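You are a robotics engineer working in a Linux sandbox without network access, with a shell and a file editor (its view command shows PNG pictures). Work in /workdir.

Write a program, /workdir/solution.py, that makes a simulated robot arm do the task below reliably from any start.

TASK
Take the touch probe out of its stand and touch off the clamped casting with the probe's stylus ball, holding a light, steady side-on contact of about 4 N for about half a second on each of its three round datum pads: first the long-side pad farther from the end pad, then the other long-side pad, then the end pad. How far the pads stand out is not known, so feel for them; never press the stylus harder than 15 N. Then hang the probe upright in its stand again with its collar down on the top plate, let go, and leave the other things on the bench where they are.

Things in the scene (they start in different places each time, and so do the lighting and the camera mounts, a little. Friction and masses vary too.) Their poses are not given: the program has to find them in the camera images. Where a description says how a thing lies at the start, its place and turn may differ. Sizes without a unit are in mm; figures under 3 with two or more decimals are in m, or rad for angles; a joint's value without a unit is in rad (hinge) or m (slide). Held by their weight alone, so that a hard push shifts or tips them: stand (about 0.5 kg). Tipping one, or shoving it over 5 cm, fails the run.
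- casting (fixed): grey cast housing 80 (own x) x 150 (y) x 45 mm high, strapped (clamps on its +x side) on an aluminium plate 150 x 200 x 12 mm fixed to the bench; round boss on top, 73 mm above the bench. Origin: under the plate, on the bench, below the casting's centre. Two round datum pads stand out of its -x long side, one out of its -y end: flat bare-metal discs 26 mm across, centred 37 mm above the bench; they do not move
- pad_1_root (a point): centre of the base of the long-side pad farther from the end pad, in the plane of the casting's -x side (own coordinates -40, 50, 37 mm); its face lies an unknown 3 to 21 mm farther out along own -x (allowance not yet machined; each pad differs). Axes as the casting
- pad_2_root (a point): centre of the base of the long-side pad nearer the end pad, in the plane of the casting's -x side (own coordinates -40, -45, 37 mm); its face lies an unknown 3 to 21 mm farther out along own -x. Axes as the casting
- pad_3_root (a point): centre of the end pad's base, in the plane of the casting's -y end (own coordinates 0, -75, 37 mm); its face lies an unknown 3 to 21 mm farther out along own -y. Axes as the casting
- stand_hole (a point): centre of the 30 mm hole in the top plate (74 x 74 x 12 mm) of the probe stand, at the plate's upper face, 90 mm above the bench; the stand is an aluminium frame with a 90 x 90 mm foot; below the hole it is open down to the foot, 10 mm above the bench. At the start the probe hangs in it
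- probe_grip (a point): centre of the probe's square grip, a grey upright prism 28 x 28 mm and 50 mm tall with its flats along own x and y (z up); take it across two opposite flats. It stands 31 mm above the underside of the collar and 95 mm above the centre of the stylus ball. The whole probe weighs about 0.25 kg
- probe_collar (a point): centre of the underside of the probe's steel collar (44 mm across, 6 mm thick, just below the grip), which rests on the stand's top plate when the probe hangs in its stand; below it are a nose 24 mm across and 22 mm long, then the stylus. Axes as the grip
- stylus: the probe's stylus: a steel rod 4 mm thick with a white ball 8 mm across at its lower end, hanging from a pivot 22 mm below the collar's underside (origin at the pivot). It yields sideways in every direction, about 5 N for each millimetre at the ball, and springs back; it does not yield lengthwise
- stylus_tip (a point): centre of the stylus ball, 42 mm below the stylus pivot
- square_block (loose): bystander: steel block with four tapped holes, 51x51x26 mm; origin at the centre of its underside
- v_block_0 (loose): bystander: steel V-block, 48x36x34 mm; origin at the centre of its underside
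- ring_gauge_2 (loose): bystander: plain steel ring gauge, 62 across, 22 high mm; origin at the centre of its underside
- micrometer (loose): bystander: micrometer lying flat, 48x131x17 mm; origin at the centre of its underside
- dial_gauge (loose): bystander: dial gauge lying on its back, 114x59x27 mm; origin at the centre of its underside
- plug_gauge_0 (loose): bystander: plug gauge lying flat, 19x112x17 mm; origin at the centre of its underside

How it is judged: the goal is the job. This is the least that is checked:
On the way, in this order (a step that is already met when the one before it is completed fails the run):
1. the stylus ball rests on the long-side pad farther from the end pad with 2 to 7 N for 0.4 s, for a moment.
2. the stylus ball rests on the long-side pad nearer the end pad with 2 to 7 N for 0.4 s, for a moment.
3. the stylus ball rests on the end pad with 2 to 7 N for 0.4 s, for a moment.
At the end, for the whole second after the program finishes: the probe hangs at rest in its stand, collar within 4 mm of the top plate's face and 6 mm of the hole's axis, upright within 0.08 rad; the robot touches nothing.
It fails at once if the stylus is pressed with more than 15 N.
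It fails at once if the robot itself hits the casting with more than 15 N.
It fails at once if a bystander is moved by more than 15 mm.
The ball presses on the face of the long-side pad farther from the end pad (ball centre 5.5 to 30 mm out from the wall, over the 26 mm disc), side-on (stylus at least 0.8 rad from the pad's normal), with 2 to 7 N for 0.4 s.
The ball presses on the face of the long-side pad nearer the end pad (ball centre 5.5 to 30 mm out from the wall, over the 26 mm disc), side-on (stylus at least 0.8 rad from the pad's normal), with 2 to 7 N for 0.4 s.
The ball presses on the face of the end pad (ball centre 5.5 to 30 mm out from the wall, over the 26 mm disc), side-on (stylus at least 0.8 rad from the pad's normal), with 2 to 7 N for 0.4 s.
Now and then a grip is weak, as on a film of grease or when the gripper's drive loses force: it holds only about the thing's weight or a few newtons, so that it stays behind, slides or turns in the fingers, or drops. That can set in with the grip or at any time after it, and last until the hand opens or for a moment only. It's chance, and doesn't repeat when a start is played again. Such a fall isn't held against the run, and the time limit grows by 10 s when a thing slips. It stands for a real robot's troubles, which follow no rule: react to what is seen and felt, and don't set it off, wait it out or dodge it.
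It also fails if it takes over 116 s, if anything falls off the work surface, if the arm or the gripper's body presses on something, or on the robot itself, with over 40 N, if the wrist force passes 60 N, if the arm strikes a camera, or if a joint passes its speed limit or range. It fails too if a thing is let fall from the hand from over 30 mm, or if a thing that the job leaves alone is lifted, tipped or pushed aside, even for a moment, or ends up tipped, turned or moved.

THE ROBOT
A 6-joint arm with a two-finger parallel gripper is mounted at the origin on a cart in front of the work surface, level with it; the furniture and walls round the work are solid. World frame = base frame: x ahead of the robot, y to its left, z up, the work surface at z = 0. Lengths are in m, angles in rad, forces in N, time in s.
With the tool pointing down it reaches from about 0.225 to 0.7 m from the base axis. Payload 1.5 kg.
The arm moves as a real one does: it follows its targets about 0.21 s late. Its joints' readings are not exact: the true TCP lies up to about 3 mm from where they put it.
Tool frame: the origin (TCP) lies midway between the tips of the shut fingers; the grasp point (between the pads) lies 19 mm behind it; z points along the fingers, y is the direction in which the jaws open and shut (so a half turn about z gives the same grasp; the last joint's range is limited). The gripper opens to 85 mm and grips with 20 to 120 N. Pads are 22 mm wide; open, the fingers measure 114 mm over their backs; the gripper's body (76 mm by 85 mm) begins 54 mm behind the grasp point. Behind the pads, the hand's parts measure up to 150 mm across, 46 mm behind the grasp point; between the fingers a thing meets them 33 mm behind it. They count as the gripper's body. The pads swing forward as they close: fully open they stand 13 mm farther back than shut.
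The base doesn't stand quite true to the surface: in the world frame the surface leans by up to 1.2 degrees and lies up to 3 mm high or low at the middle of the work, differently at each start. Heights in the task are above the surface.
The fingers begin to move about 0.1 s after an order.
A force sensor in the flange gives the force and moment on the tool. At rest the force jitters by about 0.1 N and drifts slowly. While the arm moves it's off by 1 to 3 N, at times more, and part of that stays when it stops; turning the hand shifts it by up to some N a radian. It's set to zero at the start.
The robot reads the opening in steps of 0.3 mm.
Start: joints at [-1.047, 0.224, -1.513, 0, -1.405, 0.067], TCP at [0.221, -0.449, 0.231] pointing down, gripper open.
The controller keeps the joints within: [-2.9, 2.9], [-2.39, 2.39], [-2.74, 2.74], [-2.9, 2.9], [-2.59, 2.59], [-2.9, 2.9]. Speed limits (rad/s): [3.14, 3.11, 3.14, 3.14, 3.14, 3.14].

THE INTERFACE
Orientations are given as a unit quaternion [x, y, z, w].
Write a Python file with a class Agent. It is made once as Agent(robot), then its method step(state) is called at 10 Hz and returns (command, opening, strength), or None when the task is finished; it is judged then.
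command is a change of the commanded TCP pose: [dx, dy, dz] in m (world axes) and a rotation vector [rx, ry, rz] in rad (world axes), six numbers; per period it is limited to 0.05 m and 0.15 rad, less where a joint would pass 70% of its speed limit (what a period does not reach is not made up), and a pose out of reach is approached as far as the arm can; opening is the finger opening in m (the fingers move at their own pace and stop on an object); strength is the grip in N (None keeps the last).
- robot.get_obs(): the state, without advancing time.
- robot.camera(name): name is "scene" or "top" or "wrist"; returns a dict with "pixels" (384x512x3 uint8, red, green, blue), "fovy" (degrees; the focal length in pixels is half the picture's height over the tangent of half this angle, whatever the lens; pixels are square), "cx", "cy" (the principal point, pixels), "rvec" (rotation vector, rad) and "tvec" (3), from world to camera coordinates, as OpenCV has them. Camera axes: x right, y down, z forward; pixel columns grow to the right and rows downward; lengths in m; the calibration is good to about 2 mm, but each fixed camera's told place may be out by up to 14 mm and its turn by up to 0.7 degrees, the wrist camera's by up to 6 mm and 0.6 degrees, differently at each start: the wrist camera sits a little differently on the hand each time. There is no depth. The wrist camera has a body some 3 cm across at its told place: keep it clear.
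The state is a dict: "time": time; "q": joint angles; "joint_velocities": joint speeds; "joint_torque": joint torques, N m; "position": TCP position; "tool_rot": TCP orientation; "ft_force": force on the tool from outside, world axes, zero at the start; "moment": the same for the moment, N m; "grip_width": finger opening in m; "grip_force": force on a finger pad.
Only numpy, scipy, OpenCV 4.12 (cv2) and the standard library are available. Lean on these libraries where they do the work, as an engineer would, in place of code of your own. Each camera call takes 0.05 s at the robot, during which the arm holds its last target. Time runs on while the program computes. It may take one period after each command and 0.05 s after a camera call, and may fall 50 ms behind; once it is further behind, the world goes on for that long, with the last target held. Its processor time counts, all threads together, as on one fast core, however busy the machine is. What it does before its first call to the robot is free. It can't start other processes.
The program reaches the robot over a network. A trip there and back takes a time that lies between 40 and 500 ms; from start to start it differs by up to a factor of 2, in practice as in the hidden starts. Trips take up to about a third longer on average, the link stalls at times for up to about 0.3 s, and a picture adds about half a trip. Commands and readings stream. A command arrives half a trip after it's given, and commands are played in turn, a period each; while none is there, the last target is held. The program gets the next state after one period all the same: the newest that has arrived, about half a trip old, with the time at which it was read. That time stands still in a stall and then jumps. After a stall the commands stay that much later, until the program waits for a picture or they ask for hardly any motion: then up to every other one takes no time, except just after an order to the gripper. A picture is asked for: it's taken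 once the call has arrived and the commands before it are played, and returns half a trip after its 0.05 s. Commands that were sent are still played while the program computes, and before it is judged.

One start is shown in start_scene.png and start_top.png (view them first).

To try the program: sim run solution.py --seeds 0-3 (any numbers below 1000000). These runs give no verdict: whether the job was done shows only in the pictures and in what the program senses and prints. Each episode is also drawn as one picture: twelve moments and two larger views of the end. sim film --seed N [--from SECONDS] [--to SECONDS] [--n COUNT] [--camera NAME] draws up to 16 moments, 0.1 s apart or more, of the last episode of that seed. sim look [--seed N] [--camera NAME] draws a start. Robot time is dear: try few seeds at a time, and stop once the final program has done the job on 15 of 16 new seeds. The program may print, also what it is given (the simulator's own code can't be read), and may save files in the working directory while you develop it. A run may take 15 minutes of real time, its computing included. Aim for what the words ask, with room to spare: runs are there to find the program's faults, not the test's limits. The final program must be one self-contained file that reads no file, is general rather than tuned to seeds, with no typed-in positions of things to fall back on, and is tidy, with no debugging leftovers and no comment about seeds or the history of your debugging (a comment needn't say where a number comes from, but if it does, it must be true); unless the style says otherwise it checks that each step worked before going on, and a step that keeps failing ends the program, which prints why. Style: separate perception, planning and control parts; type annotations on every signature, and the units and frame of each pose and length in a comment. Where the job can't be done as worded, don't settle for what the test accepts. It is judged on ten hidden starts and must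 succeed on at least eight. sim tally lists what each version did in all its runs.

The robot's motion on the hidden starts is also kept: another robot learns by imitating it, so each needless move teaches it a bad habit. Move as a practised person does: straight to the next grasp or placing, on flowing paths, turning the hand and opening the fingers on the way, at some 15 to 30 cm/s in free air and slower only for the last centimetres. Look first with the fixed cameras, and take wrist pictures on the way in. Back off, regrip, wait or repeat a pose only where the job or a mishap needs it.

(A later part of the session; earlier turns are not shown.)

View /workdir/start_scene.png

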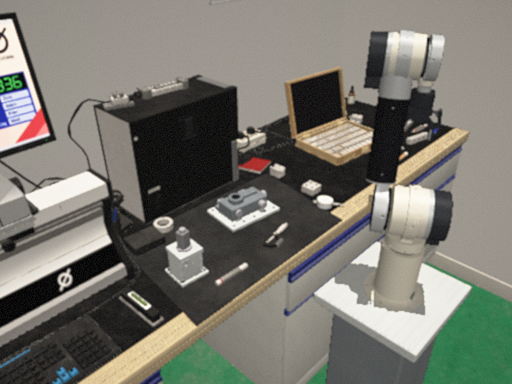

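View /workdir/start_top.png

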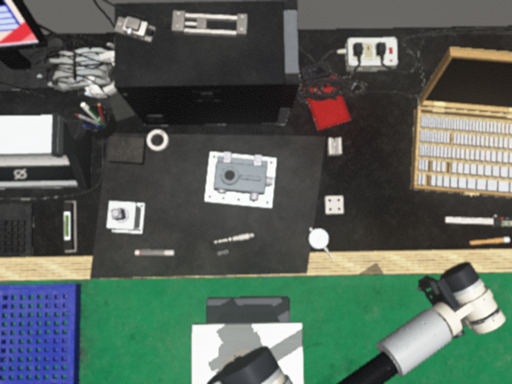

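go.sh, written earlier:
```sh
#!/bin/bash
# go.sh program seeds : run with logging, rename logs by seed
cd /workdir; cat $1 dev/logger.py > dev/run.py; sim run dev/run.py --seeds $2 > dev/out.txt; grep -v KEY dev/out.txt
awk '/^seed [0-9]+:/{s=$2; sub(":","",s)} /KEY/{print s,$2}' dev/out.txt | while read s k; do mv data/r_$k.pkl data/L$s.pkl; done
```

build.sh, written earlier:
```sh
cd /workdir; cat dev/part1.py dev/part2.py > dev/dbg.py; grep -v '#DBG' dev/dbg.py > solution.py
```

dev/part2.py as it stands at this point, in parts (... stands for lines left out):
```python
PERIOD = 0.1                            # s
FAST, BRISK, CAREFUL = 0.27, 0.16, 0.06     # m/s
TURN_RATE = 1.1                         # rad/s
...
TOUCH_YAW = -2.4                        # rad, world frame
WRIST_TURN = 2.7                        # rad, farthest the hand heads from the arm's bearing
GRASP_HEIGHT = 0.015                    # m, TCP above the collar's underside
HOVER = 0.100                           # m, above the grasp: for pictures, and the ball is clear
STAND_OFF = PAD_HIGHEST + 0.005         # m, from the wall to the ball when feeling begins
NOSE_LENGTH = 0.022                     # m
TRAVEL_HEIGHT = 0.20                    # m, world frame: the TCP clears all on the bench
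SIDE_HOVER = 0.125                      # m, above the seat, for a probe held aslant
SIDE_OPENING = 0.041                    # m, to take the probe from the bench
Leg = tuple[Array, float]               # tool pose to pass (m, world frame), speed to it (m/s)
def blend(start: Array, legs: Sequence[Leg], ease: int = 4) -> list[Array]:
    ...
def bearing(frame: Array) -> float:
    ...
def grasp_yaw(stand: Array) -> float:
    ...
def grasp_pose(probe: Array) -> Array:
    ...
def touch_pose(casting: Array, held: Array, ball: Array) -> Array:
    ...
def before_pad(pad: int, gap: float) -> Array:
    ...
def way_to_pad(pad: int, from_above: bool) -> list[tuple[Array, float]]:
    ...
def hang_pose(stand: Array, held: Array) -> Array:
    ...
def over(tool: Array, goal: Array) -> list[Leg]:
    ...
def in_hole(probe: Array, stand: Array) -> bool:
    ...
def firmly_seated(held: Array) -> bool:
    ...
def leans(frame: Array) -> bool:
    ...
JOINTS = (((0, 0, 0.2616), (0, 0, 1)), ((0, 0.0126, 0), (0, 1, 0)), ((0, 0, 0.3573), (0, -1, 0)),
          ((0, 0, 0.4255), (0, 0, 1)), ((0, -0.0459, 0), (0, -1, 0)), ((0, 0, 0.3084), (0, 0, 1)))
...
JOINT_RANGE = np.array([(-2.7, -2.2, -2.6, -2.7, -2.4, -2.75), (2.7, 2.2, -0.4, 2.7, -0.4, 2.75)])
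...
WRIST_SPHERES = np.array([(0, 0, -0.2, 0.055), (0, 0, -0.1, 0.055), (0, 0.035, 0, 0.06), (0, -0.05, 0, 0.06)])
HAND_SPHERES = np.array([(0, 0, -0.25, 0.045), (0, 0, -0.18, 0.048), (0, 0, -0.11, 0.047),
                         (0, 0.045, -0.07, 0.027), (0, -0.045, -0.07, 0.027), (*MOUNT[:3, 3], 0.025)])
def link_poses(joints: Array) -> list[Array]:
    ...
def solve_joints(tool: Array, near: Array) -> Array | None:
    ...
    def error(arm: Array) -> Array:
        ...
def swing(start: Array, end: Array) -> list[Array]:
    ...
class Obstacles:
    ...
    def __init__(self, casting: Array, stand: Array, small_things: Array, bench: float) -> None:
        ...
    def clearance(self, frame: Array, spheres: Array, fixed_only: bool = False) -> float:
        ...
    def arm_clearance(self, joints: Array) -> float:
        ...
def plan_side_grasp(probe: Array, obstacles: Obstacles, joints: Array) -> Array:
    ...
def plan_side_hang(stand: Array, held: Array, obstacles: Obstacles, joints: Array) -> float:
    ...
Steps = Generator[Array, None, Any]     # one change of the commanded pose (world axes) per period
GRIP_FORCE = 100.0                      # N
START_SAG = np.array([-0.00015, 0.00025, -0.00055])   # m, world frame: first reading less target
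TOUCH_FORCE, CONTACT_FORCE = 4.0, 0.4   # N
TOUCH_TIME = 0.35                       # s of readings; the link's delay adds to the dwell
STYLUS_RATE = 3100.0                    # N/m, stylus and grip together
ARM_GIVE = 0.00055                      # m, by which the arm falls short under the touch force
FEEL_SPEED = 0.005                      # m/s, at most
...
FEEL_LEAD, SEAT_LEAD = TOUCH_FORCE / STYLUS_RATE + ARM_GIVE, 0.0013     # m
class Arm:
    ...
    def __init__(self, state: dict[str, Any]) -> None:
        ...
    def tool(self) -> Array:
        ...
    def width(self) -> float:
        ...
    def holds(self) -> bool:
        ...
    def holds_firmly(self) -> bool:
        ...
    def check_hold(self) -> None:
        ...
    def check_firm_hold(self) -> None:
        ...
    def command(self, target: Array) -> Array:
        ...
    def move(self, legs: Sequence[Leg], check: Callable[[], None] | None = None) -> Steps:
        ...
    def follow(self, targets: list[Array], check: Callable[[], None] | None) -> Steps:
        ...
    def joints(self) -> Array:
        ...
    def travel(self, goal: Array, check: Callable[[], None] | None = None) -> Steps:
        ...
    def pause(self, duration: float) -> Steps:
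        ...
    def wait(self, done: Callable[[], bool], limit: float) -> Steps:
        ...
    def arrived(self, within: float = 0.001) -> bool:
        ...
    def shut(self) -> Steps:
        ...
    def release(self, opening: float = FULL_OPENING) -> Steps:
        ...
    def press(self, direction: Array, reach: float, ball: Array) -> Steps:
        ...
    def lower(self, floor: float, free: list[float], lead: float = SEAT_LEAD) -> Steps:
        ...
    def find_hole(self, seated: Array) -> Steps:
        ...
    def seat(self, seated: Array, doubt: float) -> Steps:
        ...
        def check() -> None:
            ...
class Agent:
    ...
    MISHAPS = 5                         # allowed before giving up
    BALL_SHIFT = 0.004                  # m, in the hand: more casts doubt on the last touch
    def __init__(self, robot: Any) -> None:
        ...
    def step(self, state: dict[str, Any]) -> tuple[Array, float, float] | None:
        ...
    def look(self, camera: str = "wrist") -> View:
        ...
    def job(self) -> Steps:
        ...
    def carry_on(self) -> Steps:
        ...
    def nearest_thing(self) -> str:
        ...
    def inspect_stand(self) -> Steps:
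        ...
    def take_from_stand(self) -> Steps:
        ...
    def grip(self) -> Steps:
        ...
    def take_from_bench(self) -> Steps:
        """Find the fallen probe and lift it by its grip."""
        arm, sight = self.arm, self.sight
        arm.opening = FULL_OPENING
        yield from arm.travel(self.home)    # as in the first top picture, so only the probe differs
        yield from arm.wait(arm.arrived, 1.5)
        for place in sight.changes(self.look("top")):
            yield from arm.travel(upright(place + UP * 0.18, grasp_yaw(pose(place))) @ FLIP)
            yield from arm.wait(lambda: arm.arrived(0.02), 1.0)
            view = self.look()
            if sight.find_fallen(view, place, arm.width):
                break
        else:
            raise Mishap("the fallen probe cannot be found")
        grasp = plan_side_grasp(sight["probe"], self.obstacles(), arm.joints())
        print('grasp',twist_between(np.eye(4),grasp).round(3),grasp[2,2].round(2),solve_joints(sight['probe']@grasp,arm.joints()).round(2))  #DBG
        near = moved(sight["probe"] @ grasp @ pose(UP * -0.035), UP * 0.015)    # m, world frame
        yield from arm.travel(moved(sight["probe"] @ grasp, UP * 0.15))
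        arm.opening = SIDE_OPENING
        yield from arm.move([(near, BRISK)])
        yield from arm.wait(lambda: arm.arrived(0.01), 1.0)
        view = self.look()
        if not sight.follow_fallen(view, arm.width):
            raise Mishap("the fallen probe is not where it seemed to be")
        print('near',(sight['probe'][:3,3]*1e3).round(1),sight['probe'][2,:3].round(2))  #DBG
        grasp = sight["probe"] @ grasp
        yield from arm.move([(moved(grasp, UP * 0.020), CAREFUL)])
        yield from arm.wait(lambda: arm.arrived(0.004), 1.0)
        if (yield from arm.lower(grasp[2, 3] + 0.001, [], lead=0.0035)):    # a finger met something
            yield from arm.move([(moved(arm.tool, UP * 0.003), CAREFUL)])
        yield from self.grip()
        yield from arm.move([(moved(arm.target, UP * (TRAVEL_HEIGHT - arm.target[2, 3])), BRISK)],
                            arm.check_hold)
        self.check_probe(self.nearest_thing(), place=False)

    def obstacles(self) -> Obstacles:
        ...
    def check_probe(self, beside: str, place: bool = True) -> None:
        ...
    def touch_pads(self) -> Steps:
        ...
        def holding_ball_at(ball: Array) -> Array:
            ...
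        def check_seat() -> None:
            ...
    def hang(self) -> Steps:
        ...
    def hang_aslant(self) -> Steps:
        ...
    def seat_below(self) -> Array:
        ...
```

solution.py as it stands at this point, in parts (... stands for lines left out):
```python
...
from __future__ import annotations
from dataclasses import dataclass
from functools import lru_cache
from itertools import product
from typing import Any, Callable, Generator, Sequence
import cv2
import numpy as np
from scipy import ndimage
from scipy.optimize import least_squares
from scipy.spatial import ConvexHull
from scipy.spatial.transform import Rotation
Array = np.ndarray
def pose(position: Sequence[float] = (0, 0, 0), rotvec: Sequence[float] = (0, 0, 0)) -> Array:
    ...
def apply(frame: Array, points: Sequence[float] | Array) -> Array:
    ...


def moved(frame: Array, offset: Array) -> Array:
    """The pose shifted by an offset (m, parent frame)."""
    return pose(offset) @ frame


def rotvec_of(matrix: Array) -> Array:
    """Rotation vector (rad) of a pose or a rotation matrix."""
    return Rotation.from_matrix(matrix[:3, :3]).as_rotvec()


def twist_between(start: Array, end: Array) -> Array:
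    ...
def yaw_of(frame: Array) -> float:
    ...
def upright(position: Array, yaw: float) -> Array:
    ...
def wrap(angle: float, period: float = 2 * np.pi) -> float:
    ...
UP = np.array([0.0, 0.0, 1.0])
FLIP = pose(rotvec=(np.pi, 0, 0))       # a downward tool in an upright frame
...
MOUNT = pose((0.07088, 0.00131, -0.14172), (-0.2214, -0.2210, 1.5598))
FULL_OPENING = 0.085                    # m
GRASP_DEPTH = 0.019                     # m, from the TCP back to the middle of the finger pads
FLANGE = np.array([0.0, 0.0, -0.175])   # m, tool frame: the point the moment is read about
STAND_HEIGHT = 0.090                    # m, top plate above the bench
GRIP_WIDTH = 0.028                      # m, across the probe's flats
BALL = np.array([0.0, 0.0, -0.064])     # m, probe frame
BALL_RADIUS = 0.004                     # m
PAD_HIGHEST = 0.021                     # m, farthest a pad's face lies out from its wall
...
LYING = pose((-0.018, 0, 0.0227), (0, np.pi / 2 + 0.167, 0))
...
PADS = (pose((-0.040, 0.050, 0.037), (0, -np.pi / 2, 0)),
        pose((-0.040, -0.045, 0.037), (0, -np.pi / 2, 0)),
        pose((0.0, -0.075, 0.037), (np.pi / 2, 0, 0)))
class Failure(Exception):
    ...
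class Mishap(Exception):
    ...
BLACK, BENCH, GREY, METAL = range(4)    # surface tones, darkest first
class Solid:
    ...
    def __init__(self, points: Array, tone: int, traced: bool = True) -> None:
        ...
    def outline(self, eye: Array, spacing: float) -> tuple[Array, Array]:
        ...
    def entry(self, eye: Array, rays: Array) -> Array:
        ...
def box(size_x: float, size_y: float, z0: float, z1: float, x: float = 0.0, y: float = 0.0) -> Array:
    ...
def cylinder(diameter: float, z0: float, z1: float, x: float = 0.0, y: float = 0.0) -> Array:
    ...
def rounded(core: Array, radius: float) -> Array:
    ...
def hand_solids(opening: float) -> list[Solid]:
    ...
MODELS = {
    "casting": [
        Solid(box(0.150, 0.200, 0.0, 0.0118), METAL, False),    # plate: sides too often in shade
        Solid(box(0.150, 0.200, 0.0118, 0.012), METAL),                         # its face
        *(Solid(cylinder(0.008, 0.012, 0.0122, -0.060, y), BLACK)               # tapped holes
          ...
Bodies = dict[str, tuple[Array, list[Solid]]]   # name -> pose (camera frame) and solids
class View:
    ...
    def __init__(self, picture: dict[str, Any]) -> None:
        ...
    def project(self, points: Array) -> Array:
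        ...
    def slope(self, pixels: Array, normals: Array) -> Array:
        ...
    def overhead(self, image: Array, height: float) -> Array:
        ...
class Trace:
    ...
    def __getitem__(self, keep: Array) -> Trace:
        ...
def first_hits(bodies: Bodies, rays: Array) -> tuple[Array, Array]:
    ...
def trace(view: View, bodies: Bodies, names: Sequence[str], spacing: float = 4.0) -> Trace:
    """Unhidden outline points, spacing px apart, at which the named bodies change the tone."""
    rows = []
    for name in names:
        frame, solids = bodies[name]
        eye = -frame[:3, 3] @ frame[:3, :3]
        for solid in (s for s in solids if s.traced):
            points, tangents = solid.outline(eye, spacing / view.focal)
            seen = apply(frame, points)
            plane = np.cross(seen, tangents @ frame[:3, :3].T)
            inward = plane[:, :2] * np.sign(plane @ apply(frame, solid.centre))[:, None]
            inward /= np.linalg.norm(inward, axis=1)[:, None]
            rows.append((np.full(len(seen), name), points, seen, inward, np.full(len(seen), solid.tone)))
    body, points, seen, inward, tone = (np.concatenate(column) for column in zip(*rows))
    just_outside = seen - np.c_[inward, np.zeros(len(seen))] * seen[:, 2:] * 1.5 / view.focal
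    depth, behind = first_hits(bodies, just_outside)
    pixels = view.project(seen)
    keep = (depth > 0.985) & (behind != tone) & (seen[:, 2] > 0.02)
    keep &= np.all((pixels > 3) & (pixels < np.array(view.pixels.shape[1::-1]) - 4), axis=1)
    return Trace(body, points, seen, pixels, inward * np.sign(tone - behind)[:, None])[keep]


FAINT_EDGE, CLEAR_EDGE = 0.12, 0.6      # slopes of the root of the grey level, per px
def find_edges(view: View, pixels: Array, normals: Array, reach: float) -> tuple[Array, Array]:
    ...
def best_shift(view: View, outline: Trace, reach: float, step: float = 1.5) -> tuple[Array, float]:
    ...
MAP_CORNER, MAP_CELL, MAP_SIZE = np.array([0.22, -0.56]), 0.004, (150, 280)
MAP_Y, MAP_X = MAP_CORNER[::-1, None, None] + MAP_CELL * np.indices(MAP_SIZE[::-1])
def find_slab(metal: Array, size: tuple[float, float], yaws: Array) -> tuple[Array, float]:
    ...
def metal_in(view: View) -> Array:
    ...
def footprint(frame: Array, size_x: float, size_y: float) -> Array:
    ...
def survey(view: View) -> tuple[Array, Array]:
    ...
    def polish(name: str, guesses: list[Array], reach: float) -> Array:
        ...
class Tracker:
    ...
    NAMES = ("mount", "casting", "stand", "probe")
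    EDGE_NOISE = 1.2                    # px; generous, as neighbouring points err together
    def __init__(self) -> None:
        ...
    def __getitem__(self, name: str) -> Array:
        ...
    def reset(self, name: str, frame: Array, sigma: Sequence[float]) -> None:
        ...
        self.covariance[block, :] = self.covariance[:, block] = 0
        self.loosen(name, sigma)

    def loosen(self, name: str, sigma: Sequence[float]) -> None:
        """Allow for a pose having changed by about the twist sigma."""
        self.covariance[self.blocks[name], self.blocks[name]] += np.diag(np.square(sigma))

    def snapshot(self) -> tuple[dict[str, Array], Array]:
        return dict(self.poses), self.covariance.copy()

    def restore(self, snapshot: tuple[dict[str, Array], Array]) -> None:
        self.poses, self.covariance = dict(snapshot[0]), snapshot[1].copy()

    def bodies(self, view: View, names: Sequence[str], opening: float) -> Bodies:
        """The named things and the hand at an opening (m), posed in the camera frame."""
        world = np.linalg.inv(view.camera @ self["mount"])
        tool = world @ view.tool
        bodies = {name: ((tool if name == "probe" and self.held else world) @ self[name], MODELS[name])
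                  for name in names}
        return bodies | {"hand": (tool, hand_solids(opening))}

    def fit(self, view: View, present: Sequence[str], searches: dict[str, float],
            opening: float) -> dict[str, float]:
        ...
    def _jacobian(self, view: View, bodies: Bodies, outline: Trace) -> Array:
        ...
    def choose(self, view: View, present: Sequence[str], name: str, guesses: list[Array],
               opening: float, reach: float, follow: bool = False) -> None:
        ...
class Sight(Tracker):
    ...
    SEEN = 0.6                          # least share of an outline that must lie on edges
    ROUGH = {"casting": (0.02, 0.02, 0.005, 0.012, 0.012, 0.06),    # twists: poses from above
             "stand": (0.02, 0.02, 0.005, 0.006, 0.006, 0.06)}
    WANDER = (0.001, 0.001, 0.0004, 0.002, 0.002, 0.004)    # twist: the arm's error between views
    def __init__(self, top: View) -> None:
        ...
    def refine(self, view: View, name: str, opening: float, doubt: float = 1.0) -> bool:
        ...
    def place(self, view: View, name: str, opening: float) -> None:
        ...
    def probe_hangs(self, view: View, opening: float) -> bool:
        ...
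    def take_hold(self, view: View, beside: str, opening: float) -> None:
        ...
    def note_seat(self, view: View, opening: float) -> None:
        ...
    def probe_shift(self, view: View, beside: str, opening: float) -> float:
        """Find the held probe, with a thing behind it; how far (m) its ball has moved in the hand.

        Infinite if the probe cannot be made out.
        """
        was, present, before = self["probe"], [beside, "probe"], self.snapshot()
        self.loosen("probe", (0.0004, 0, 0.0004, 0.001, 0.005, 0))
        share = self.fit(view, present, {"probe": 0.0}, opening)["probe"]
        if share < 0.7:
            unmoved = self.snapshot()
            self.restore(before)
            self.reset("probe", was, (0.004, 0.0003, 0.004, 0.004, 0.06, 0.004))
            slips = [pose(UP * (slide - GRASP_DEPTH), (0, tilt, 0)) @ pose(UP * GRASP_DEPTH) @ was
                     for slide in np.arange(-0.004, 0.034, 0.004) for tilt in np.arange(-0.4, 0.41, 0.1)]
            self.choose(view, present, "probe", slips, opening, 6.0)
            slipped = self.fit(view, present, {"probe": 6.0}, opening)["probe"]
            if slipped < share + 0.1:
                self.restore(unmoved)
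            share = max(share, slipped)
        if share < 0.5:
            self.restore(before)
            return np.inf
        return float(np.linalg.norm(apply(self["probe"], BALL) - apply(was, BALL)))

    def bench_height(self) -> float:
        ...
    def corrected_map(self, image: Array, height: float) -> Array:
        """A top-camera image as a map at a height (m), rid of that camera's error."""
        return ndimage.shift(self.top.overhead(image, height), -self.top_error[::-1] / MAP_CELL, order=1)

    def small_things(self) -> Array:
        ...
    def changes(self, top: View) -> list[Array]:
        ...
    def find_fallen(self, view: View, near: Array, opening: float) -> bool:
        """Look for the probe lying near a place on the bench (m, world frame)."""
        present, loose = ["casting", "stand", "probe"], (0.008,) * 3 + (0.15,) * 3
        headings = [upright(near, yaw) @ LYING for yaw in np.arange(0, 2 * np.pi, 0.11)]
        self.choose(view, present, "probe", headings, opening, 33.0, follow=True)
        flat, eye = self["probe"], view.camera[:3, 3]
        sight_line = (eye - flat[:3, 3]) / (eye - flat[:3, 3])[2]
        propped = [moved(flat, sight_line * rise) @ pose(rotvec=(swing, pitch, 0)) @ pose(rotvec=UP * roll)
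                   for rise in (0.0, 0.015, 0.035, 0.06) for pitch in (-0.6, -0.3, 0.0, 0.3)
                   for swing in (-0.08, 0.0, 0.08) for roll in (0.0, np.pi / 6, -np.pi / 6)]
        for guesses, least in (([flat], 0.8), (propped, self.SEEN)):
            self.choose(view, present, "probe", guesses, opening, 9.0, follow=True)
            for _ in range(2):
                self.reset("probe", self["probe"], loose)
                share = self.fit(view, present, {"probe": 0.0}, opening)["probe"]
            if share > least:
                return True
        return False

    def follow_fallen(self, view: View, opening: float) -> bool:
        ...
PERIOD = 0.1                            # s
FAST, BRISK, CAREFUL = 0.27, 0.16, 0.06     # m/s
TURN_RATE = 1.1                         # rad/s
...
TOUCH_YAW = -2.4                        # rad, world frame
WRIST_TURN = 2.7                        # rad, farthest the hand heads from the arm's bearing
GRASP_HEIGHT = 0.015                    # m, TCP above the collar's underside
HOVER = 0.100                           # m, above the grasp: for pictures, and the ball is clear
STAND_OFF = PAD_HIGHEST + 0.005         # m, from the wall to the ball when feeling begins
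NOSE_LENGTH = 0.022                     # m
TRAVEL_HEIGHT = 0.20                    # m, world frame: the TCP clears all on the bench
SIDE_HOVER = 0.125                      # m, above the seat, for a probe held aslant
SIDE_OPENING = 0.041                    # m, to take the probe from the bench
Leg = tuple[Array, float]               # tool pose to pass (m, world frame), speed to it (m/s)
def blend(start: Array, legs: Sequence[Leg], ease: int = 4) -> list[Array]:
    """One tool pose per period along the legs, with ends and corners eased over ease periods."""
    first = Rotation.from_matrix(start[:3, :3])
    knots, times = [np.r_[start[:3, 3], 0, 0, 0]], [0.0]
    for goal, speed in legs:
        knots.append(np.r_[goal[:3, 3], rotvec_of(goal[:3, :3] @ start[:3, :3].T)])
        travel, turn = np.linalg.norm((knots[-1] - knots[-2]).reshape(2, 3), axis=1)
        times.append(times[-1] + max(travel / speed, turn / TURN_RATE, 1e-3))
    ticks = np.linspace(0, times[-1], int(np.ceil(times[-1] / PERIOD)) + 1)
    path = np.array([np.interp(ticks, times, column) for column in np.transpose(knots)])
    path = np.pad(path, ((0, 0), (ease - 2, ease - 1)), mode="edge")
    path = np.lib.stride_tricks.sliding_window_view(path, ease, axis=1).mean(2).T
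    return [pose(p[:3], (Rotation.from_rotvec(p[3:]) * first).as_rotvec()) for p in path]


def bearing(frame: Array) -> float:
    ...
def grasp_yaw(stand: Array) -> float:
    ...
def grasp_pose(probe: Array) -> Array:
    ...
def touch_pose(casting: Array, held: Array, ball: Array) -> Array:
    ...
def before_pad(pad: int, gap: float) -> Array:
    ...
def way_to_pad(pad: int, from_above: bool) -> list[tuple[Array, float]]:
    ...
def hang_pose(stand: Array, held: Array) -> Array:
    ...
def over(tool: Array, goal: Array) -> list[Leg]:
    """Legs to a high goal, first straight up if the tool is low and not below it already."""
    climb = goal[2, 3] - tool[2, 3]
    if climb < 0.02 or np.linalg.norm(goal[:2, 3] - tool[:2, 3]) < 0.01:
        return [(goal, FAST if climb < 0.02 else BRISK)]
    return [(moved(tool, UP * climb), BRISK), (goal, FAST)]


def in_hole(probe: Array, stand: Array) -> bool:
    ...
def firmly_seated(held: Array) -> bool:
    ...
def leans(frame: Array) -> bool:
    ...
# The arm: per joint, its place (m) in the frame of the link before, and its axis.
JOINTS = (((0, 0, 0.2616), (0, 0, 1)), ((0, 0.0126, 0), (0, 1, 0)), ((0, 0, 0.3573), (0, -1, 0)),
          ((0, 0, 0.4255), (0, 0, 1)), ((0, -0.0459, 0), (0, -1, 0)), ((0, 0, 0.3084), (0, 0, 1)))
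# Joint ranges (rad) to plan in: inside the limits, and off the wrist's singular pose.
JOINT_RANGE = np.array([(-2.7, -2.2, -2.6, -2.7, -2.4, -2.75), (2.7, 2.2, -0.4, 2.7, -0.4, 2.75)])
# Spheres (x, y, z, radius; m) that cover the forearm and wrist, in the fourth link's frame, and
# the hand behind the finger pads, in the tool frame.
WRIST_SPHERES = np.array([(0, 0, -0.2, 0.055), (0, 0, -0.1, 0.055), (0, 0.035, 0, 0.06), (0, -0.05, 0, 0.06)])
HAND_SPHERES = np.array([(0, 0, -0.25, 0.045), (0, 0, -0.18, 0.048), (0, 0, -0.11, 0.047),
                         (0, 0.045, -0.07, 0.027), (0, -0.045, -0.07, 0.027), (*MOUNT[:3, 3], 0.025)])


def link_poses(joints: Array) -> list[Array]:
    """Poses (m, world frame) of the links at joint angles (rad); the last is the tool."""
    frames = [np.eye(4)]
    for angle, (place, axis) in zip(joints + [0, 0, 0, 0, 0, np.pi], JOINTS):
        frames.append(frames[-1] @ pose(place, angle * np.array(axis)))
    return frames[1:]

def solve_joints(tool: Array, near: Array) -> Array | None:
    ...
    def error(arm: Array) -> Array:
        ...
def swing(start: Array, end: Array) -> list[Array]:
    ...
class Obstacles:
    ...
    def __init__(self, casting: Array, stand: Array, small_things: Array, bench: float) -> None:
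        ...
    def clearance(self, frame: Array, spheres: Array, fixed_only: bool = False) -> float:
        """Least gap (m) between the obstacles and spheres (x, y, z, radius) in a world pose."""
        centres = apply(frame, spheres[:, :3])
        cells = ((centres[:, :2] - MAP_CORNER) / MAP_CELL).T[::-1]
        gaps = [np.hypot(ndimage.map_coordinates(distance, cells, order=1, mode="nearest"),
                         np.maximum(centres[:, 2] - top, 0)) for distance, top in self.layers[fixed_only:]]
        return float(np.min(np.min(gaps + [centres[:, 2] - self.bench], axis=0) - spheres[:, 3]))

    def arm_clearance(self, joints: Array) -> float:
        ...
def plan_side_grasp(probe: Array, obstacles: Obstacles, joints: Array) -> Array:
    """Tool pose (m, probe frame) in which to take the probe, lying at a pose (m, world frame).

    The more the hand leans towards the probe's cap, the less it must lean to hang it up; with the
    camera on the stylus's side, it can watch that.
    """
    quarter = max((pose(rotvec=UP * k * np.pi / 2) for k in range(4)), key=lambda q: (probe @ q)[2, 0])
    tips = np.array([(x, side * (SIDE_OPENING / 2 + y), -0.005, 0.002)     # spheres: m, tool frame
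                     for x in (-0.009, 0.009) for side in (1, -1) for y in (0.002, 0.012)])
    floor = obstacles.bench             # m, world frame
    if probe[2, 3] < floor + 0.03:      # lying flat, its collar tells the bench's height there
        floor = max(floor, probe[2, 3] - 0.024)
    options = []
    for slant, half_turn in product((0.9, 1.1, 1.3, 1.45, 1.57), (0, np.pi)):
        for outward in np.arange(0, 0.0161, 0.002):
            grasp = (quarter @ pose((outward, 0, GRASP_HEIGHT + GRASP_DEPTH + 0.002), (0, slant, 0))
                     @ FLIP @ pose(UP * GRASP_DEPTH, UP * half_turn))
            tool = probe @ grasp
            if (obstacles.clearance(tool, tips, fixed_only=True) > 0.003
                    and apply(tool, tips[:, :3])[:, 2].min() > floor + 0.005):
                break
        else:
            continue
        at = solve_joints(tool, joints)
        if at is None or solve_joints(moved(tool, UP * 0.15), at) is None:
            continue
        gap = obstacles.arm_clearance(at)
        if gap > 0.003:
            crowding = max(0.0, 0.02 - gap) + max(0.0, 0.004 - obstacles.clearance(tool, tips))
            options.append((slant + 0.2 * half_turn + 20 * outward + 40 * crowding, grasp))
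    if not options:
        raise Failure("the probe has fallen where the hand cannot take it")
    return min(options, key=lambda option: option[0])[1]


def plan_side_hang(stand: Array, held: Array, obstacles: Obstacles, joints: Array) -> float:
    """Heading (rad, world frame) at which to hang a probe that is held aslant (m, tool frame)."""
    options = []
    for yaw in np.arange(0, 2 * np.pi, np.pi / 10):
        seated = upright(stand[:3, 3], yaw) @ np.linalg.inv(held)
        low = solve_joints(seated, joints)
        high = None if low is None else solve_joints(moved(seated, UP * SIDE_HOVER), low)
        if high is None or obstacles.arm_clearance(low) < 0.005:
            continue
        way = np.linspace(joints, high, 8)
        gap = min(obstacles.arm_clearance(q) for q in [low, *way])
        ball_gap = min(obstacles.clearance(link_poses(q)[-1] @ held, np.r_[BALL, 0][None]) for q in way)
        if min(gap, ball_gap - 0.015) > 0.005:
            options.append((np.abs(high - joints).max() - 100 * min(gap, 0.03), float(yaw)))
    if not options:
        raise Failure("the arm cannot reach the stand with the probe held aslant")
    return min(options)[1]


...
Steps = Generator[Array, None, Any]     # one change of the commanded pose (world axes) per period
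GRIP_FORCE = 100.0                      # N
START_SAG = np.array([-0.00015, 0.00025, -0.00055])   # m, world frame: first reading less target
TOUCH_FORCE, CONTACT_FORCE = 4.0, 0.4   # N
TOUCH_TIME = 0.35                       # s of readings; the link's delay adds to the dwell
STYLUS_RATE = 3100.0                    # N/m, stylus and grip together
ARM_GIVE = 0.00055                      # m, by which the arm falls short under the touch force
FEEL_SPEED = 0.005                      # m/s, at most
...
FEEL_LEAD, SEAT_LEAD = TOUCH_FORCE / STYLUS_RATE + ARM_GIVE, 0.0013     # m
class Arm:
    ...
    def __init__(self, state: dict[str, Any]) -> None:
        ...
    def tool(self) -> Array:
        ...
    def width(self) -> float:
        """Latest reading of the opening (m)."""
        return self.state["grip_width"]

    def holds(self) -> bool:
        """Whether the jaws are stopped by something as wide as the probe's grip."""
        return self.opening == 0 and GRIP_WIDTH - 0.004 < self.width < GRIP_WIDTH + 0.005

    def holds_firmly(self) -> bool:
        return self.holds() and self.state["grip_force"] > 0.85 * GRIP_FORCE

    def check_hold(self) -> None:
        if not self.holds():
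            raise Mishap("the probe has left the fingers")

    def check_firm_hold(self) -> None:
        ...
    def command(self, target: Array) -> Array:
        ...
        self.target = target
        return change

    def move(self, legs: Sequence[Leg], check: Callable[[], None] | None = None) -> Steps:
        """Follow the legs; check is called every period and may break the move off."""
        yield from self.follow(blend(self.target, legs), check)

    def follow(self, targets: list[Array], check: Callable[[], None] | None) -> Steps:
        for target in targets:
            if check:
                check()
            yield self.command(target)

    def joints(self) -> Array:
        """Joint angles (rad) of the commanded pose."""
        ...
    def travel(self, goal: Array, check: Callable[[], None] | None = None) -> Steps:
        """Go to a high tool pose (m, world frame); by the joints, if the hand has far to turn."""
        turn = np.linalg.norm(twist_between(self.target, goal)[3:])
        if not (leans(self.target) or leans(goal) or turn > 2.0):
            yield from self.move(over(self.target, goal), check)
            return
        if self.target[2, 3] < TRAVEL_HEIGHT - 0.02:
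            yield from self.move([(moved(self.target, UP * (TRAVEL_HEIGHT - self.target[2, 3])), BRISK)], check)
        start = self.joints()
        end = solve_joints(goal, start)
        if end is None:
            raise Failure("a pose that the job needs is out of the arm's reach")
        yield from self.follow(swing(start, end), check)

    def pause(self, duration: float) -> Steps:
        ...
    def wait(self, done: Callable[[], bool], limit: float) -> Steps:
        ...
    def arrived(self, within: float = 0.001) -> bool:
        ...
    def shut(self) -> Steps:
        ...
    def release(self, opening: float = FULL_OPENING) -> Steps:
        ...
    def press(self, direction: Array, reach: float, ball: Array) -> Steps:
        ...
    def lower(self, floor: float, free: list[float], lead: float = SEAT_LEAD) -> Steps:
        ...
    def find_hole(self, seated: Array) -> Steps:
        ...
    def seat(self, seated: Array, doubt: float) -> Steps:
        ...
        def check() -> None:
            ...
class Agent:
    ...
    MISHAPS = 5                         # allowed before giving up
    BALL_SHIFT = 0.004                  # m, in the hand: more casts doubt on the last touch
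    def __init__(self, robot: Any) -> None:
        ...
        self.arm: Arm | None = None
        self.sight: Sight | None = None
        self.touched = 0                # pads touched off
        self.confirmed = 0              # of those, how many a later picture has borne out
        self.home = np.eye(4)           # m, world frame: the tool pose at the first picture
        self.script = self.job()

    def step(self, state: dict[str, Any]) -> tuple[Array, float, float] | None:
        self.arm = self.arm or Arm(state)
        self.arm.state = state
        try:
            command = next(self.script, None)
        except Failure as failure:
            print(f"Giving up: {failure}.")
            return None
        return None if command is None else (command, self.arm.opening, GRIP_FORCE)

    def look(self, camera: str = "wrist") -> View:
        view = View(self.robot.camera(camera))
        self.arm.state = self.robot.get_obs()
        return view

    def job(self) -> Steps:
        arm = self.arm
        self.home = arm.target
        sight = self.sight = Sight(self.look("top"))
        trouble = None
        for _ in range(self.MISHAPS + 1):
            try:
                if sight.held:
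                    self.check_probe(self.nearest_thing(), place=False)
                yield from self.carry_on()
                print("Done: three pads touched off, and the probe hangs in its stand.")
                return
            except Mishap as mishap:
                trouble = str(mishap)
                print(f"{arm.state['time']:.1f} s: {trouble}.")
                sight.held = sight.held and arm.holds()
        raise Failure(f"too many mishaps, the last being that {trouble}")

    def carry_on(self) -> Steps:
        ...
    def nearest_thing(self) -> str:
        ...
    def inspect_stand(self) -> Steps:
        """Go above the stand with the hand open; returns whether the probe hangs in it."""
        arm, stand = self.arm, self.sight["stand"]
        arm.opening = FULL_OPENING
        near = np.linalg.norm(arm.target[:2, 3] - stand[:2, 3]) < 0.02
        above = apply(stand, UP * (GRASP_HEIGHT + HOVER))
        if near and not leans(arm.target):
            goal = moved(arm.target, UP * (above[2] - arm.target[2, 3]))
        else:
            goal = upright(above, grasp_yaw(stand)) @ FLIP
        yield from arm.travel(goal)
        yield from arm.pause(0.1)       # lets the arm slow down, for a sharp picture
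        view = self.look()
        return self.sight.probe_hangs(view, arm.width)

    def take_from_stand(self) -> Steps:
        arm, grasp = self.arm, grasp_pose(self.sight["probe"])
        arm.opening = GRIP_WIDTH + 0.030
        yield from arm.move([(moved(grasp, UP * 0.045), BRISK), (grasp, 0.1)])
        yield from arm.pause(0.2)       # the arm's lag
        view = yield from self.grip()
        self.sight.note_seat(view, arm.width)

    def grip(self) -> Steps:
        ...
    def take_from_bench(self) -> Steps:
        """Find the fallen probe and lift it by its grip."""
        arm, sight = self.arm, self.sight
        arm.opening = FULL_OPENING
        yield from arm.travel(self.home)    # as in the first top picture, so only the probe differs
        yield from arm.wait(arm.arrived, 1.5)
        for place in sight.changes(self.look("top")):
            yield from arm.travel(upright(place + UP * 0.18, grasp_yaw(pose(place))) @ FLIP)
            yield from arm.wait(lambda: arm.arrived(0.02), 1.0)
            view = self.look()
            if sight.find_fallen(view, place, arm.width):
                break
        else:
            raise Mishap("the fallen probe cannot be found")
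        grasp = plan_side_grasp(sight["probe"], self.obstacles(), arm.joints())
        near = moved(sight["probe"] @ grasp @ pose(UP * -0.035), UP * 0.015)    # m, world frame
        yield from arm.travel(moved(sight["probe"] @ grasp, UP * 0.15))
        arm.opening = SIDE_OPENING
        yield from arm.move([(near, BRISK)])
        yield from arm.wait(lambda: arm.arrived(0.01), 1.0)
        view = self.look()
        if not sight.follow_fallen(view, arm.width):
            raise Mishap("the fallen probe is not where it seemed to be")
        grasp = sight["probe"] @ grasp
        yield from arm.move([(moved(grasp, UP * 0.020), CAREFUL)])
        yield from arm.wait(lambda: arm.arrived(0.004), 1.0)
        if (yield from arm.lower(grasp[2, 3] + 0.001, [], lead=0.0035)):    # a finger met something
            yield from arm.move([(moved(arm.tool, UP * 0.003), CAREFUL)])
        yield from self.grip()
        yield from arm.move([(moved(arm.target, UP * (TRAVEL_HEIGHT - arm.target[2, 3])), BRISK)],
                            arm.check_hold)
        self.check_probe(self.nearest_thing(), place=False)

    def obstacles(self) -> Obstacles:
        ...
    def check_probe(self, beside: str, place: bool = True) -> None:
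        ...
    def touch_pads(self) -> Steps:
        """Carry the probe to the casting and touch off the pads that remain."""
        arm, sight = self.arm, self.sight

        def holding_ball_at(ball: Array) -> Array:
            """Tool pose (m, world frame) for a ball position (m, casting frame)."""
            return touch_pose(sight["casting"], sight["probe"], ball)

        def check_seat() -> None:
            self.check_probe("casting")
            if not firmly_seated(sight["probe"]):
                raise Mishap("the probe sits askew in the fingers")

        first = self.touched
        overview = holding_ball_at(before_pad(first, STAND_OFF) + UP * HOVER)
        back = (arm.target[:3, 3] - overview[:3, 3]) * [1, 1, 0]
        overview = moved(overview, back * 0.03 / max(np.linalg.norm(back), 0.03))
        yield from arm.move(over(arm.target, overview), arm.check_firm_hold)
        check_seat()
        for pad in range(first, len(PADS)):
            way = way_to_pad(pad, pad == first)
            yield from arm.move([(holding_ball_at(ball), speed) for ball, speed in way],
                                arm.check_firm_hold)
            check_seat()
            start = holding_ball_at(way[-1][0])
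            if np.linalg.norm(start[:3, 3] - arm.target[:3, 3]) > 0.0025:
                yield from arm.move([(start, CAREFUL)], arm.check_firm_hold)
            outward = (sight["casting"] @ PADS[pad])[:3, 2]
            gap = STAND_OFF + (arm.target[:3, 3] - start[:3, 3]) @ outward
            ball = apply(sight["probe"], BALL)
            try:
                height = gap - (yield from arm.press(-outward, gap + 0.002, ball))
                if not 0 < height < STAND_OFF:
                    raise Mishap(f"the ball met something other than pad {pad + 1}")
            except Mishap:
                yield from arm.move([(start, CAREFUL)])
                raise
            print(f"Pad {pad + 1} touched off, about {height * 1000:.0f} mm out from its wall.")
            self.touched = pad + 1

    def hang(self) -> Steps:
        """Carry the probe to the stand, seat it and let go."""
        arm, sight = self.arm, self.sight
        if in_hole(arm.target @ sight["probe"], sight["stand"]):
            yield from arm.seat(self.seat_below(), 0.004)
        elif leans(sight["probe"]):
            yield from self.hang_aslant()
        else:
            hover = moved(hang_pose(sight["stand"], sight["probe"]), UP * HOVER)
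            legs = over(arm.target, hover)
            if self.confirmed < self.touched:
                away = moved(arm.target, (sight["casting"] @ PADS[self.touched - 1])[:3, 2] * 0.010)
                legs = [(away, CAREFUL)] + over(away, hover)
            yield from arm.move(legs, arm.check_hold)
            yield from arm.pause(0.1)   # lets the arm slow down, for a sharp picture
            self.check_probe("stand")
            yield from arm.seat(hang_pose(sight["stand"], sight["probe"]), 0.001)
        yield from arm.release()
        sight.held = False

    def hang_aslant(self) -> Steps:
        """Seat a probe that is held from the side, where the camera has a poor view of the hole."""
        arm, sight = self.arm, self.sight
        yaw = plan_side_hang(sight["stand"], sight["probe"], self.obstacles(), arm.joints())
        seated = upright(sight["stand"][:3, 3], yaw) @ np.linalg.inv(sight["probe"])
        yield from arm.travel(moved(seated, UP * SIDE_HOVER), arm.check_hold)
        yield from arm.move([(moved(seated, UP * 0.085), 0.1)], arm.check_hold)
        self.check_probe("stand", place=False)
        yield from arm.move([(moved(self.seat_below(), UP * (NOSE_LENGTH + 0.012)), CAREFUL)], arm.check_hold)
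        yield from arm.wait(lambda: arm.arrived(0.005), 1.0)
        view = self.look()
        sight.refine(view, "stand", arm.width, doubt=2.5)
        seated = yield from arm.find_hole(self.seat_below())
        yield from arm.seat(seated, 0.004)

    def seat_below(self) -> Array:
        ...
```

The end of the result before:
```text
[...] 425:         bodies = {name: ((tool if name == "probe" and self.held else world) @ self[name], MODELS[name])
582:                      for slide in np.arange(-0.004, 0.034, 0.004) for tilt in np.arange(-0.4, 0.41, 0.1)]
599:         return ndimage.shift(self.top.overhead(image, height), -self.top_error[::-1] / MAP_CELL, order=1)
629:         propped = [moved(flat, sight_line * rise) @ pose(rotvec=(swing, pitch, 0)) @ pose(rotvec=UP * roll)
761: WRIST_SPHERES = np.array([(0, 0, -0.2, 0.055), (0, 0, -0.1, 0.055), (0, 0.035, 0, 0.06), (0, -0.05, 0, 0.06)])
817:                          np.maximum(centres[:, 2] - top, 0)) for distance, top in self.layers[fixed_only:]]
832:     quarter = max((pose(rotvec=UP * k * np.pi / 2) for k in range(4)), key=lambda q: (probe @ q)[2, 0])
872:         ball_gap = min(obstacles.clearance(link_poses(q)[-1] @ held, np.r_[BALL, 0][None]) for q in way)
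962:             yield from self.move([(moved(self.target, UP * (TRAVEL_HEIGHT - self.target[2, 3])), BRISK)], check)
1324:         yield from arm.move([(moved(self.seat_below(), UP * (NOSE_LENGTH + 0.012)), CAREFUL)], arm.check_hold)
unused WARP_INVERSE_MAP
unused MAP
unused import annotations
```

```bash
cd /workdir && python3 - <<'E'
def sub(path, pairs):
    s=open(path).read()
    for a,b in pairs:
        assert s.count(a)==1,(s.count(a),a)
        s=s.replace(a,b)
    open(path,'w').write(s)
sub('dev/part1.py',[
('''            rows.append((np.full(len(seen), name), points, seen, inward, np.full(len(seen), solid.tone)))
''','''            count = len(seen)
            rows.append((np.full(count, name), points, seen, inward, np.full(count, solid.tone)))
'''),
('''        bodies = {name: ((tool if name == "probe" and self.held else world) @ self[name], MODELS[name])
                  for name in names}
''','''        parents = {"casting": world, "stand": world, "probe": tool if self.held else world}
        bodies = {name: (parents[name] @ self[name], MODELS[name]) for name in names}
'''),
('''                     for slide in np.arange(-0.004, 0.034, 0.004) for tilt in np.arange(-0.4, 0.41, 0.1)]
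''','''                     for slide in np.arange(-0.004, 0.034, 0.004)
                     for tilt in np.arange(-0.4, 0.41, 0.1)]
'''),
('''        return ndimage.shift(self.top.overhead(image, height), -self.top_error[::-1] / MAP_CELL, order=1)
''','''        cells = -self.top_error[::-1] / MAP_CELL
        return ndimage.shift(self.top.overhead(image, height), cells, order=1)
'''),
('''        propped = [moved(flat, sight_line * rise) @ pose(rotvec=(swing, pitch, 0)) @ pose(rotvec=UP * roll)
                   for rise in (0.0, 0.015, 0.035, 0.06) for pitch in (-0.6, -0.3, 0.0, 0.3)
                   for swing in (-0.08, 0.0, 0.08) for roll in (0.0, np.pi / 6, -np.pi / 6)]
''','''        turns = [pose(rotvec=(veer, pitch, 0)) @ pose(rotvec=UP * roll)
                 for pitch, veer, roll in product((-0.6, -0.3, 0.0, 0.3), (-0.08, 0.0, 0.08),
                                                  (0.0, np.pi / 6, -np.pi / 6))]
        propped = [moved(flat, sight_line * rise) @ turn        # m, world frame: on other things
                   for rise in (0.0, 0.015, 0.035, 0.06) for turn in turns]
'''),
('''def rotvec_of(''','''def at_height(frame: Array, height: float) -> Array:
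    """The pose moved straight up or down to a height (m, parent frame)."""
    return moved(frame, UP * (height - frame[2, 3]))


def rotvec_of('''),
('''    def snapshot(self) -> tuple[dict[str, Array], Array]:
''','''    def snapshot(self) -> tuple[dict[str, Array], Array]:
        """The estimate as it stands, to go back to with restore."""
'''),
])
sub('dev/part2.py',[
('''WRIST_SPHERES = np.array([(0, 0, -0.2, 0.055), (0, 0, -0.1, 0.055), (0, 0.035, 0, 0.06), (0, -0.05, 0, 0.06)])
HAND_SPHERES = np.array([(0, 0, -0.25, 0.045), (0, 0, -0.18, 0.048), (0, 0, -0.11, 0.047),
                         (0, 0.045, -0.07, 0.027), (0, -0.045, -0.07, 0.027), (*MOUNT[:3, 3], 0.025)])
''','''WRIST_SPHERES = np.array([(0, 0, -0.2, 0.055), (0, 0, -0.1, 0.055),
                          (0, 0.035, 0, 0.06), (0, -0.05, 0, 0.06)])
HAND_SPHERES = np.array([(0, 0, -0.25, 0.045), (0, 0, -0.18, 0.048), (0, 0, -0.11, 0.047),
                         (0, 0.045, -0.07, 0.027), (0, -0.045, -0.07, 0.027),
                         (*MOUNT[:3, 3], 0.025)])
'''),
('''                         np.maximum(centres[:, 2] - top, 0)) for distance, top in self.layers[fixed_only:]]
''','''                         np.maximum(centres[:, 2] - top, 0))
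                for distance, top in (self.layers[1:] if fixed_only else self.layers)]
'''),
('''    quarter = max((pose(rotvec=UP * k * np.pi / 2) for k in range(4)), key=lambda q: (probe @ q)[2, 0])
''','''    quarters = [pose(rotvec=UP * k * np.pi / 2) for k in range(4)]
    quarter = max(quarters, key=lambda turn: (probe @ turn)[2, 0])      # x out of the uppermost flat
'''),
('''        ball_gap = min(obstacles.clearance(link_poses(q)[-1] @ held, np.r_[BALL, 0][None]) for q in way)
''','''        ball_gap = min(obstacles.clearance(link_poses(q)[-1] @ held, np.array([(*BALL, 0)]))
                       for q in way)
'''),
('''            yield from self.move([(moved(self.target, UP * (TRAVEL_HEIGHT - self.target[2, 3])), BRISK)], check)
''','''            yield from self.move([(at_height(self.target, TRAVEL_HEIGHT), BRISK)], check)
'''),
('''        yield from arm.move([(moved(arm.target, UP * (TRAVEL_HEIGHT - arm.target[2, 3])), BRISK)],
                            arm.check_hold)
''','''        yield from arm.move([(at_height(arm.target, TRAVEL_HEIGHT), BRISK)], arm.check_hold)
'''),
('''            goal = moved(arm.target, UP * (above[2] - arm.target[2, 3]))
''','''            goal = at_height(arm.target, above[2])
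'''),
('''        yield from arm.move([(moved(self.seat_below(), UP * (NOSE_LENGTH + 0.012)), CAREFUL)], arm.check_hold)
''','''        low = moved(self.seat_below(), UP * (NOSE_LENGTH + 0.012))      # m, world frame
        yield from arm.move([(low, CAREFUL)], arm.check_hold)
'''),
('''    def follow(self, targets: list[Array], check: Callable[[], None] | None) -> Steps:
''','''    def follow(self, targets: list[Array], check: Callable[[], None] | None) -> Steps:
        """Command one tool pose (m, world frame) per period."""
'''),
('''    def holds_firmly(self) -> bool:
''','''    def holds_firmly(self) -> bool:
        """Whether they also press on it with about the force ordered."""
'''),
('''    def step(self, state: dict[str, Any]) -> tuple[Array, float, float] | None:
''','''    def step(self, state: dict[str, Any]) -> tuple[Array, float, float] | None:
        """Change of the tool pose (m, rad; world axes), opening (m) and grip (N); None when over."""
'''),
('''    def look(self, camera: str = "wrist") -> View:
''','''    def look(self, camera: str = "wrist") -> View:
        """Take a picture, and bring the arm's readings up to date."""
'''),
('''    def job(self) -> Steps:
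''','''    def job(self) -> Steps:
        """The whole job, taken up again after each mishap."""
'''),
('''    def take_from_stand(self) -> Steps:
        arm, grasp = self.arm, grasp_pose(self.sight["probe"])
''','''    def take_from_stand(self) -> Steps:
        """Come down on the hanging probe and grip it."""
        arm, grasp = self.arm, grasp_pose(self.sight["probe"])      # m, world frame
'''),
('''        above = apply(stand, UP * (GRASP_HEIGHT + HOVER))
''','''        above = apply(stand, UP * (GRASP_HEIGHT + HOVER))           # m, world frame
'''),
('''        grasp = plan_side_grasp(sight["probe"], self.obstacles(), arm.joints())
''','''        hold = plan_side_grasp(sight["probe"], self.obstacles(), arm.joints())  # m, probe frame
'''),
('''twist_between(np.eye(4),grasp).round(3),grasp[2,2].round(2),solve_joints(sight['probe']@grasp,''','''twist_between(np.eye(4),hold).round(3),hold[2,2].round(2),solve_joints(sight['probe']@hold,'''),
('''        near = moved(sight["probe"] @ grasp @ pose(UP * -0.035), UP * 0.015)    # m, world frame
        yield from arm.travel(moved(sight["probe"] @ grasp, UP * 0.15))
''','''        near = moved(sight["probe"] @ hold @ pose(UP * -0.035), UP * 0.015)     # m, world frame
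        yield from arm.travel(moved(sight["probe"] @ hold, UP * 0.15))
'''),
('''        grasp = sight["probe"] @ grasp
''','''        grasp = sight["probe"] @ hold   # m, world frame
'''),
('''        first = self.touched
''','''        # All tool poses here are in m, world frame; gaps and heights in m out from the pad's wall.
        first = self.touched
'''),
('''            ball = apply(sight["probe"], BALL)
''','''            ball = apply(sight["probe"], BALL)      # m, tool frame
'''),
('''            hover = moved(hang_pose(sight["stand"], sight["probe"]), UP * HOVER)
''','''            hover = moved(hang_pose(sight["stand"], sight["probe"]), UP * HOVER)    # m, world frame
'''),
('''        seated = upright(sight["stand"][:3, 3], yaw) @ np.linalg.inv(sight["probe"])
''','''        seated = upright(sight["stand"][:3, 3], yaw) @ np.linalg.inv(sight["probe"])  # m, world frame
'''),
('''    """Legs to a high goal, first''','''    """Legs to a high goal (m, world frame), first'''),
('''first straight up if the tool is low and not below it already."""''','''first straight up if the tool is low and off to a side."""'''),
('''    """One tool pose per period along the legs, with ends and corners eased over ease periods."""''','''    """One tool pose (m, world frame) per period along the legs, eased over ease periods."""'''),
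])
E
sh dev/build.sh; awk 'length>102{print FNR": "$0}' solution.py
(cat dev/dbg.py dev/drop.py; echo "WHEN=[12,22,-12];LEN=4") > dev/b.py; dev/go.sh dev/b.py 22-23 | cut -c1-220
```

```text
741:     """Legs to a high goal (m, world frame), first straight up if the tool is low and off to a side."""
seed 22: ran (19.48 s, 0.6 s of it while the program computed)
  peaks (forces smoothed over 0.04 s; joint_speed as a share of its limit): {'wrist_N': 12.92, 'joint_speed': 0.29}
  printed:
    share 1.0 DROP 12 7.6 [0.484 0.177 0.219]
    8.1 s: the grip has gone weak.
    8.5 s: the probe has left the fingers.
    fallen 0.9391304347826087 [482.7  88.4  17.6] [-0.99  0.01 -0.16]
    Giving up: the probe has fallen where the hand cannot take it.
seed 23: ran (72.89 s, 1.15 s of it while the program computed)
  peaks (forces smoothed over 0.04 s; joint_speed as a share of its limit): {'wrist_N': 11.17, 'joint_speed': 0.33}
  printed:
    share 0.97 share 0.91 look casting 0.4 [ -0.9   0.  -17.9   0.4 -14.6   0.1] [628.6  -4.3   3.7]
    share 0.97 look casting 0.2 [ -0.8  -0.  -18.1   0.6 -16.9   0.1] [628.   -4.4   3.6]
    Pad 1 touched off, about 8 mm out from its wall.
    share 0.92 look casting 0.2 [ -0.8  -0.  -18.4   0.9 -19.1  -0.3] [627.2  -4.4   3.7]
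    Pad 2 touched off, about 11 mm out from its wall.
    share 0.87 look casting 0.2 [ -0.9  -0.  -18.5   1.6 -17.9  -0.5] [626.3  -4.4   4. ]
    Pad 3 touched off, about 17 mm out from its wall.
    DROP -12 31.8 [0.604 0.009 0.209]
    32.6 s: the probe has left the fingers.
    fallen 0.9739130434782609 [574.  134.2  22.2] [-0.99  0.01 -0.15]
    grasp [0.013 0.    0.036 0.    1.572 0.   ] -0.0 [ 0.4   0.78 -1.31 -0.14 -1.14  2.16]
    near [574.6 134.1  22.8] [-0.99 -0.   -0.14]
    share 0.74 share 0.68 look stand 0.2 [ 3.6500e+01 -1.0000e-01  1.4600e+01 -5.0000e-01 -1.5725e+03 -2.0000e-01] [517.8 279.9  91. ]
    side hang [-0.05  0.78 -1.84  1.8  -1.44  0.51] [517.8 279.9  91. ]
    share 0.63 look stand 0.0 [ 3.6600e+01 -1.0000e-01  1.4400e+01  0.0000e+00 -1.5758e+03 -3.0000e-01] [517.8 279.9  91. ]
    refine [516.1 281.   88.6]
    Done: three pads touched off, and the probe hangs in its stand.
seed 22 drawn, picture: /workdir/pics/film_34_22.png
seed 23 drawn, picture: /workdir/pics/film_34_23.png
2 run
```

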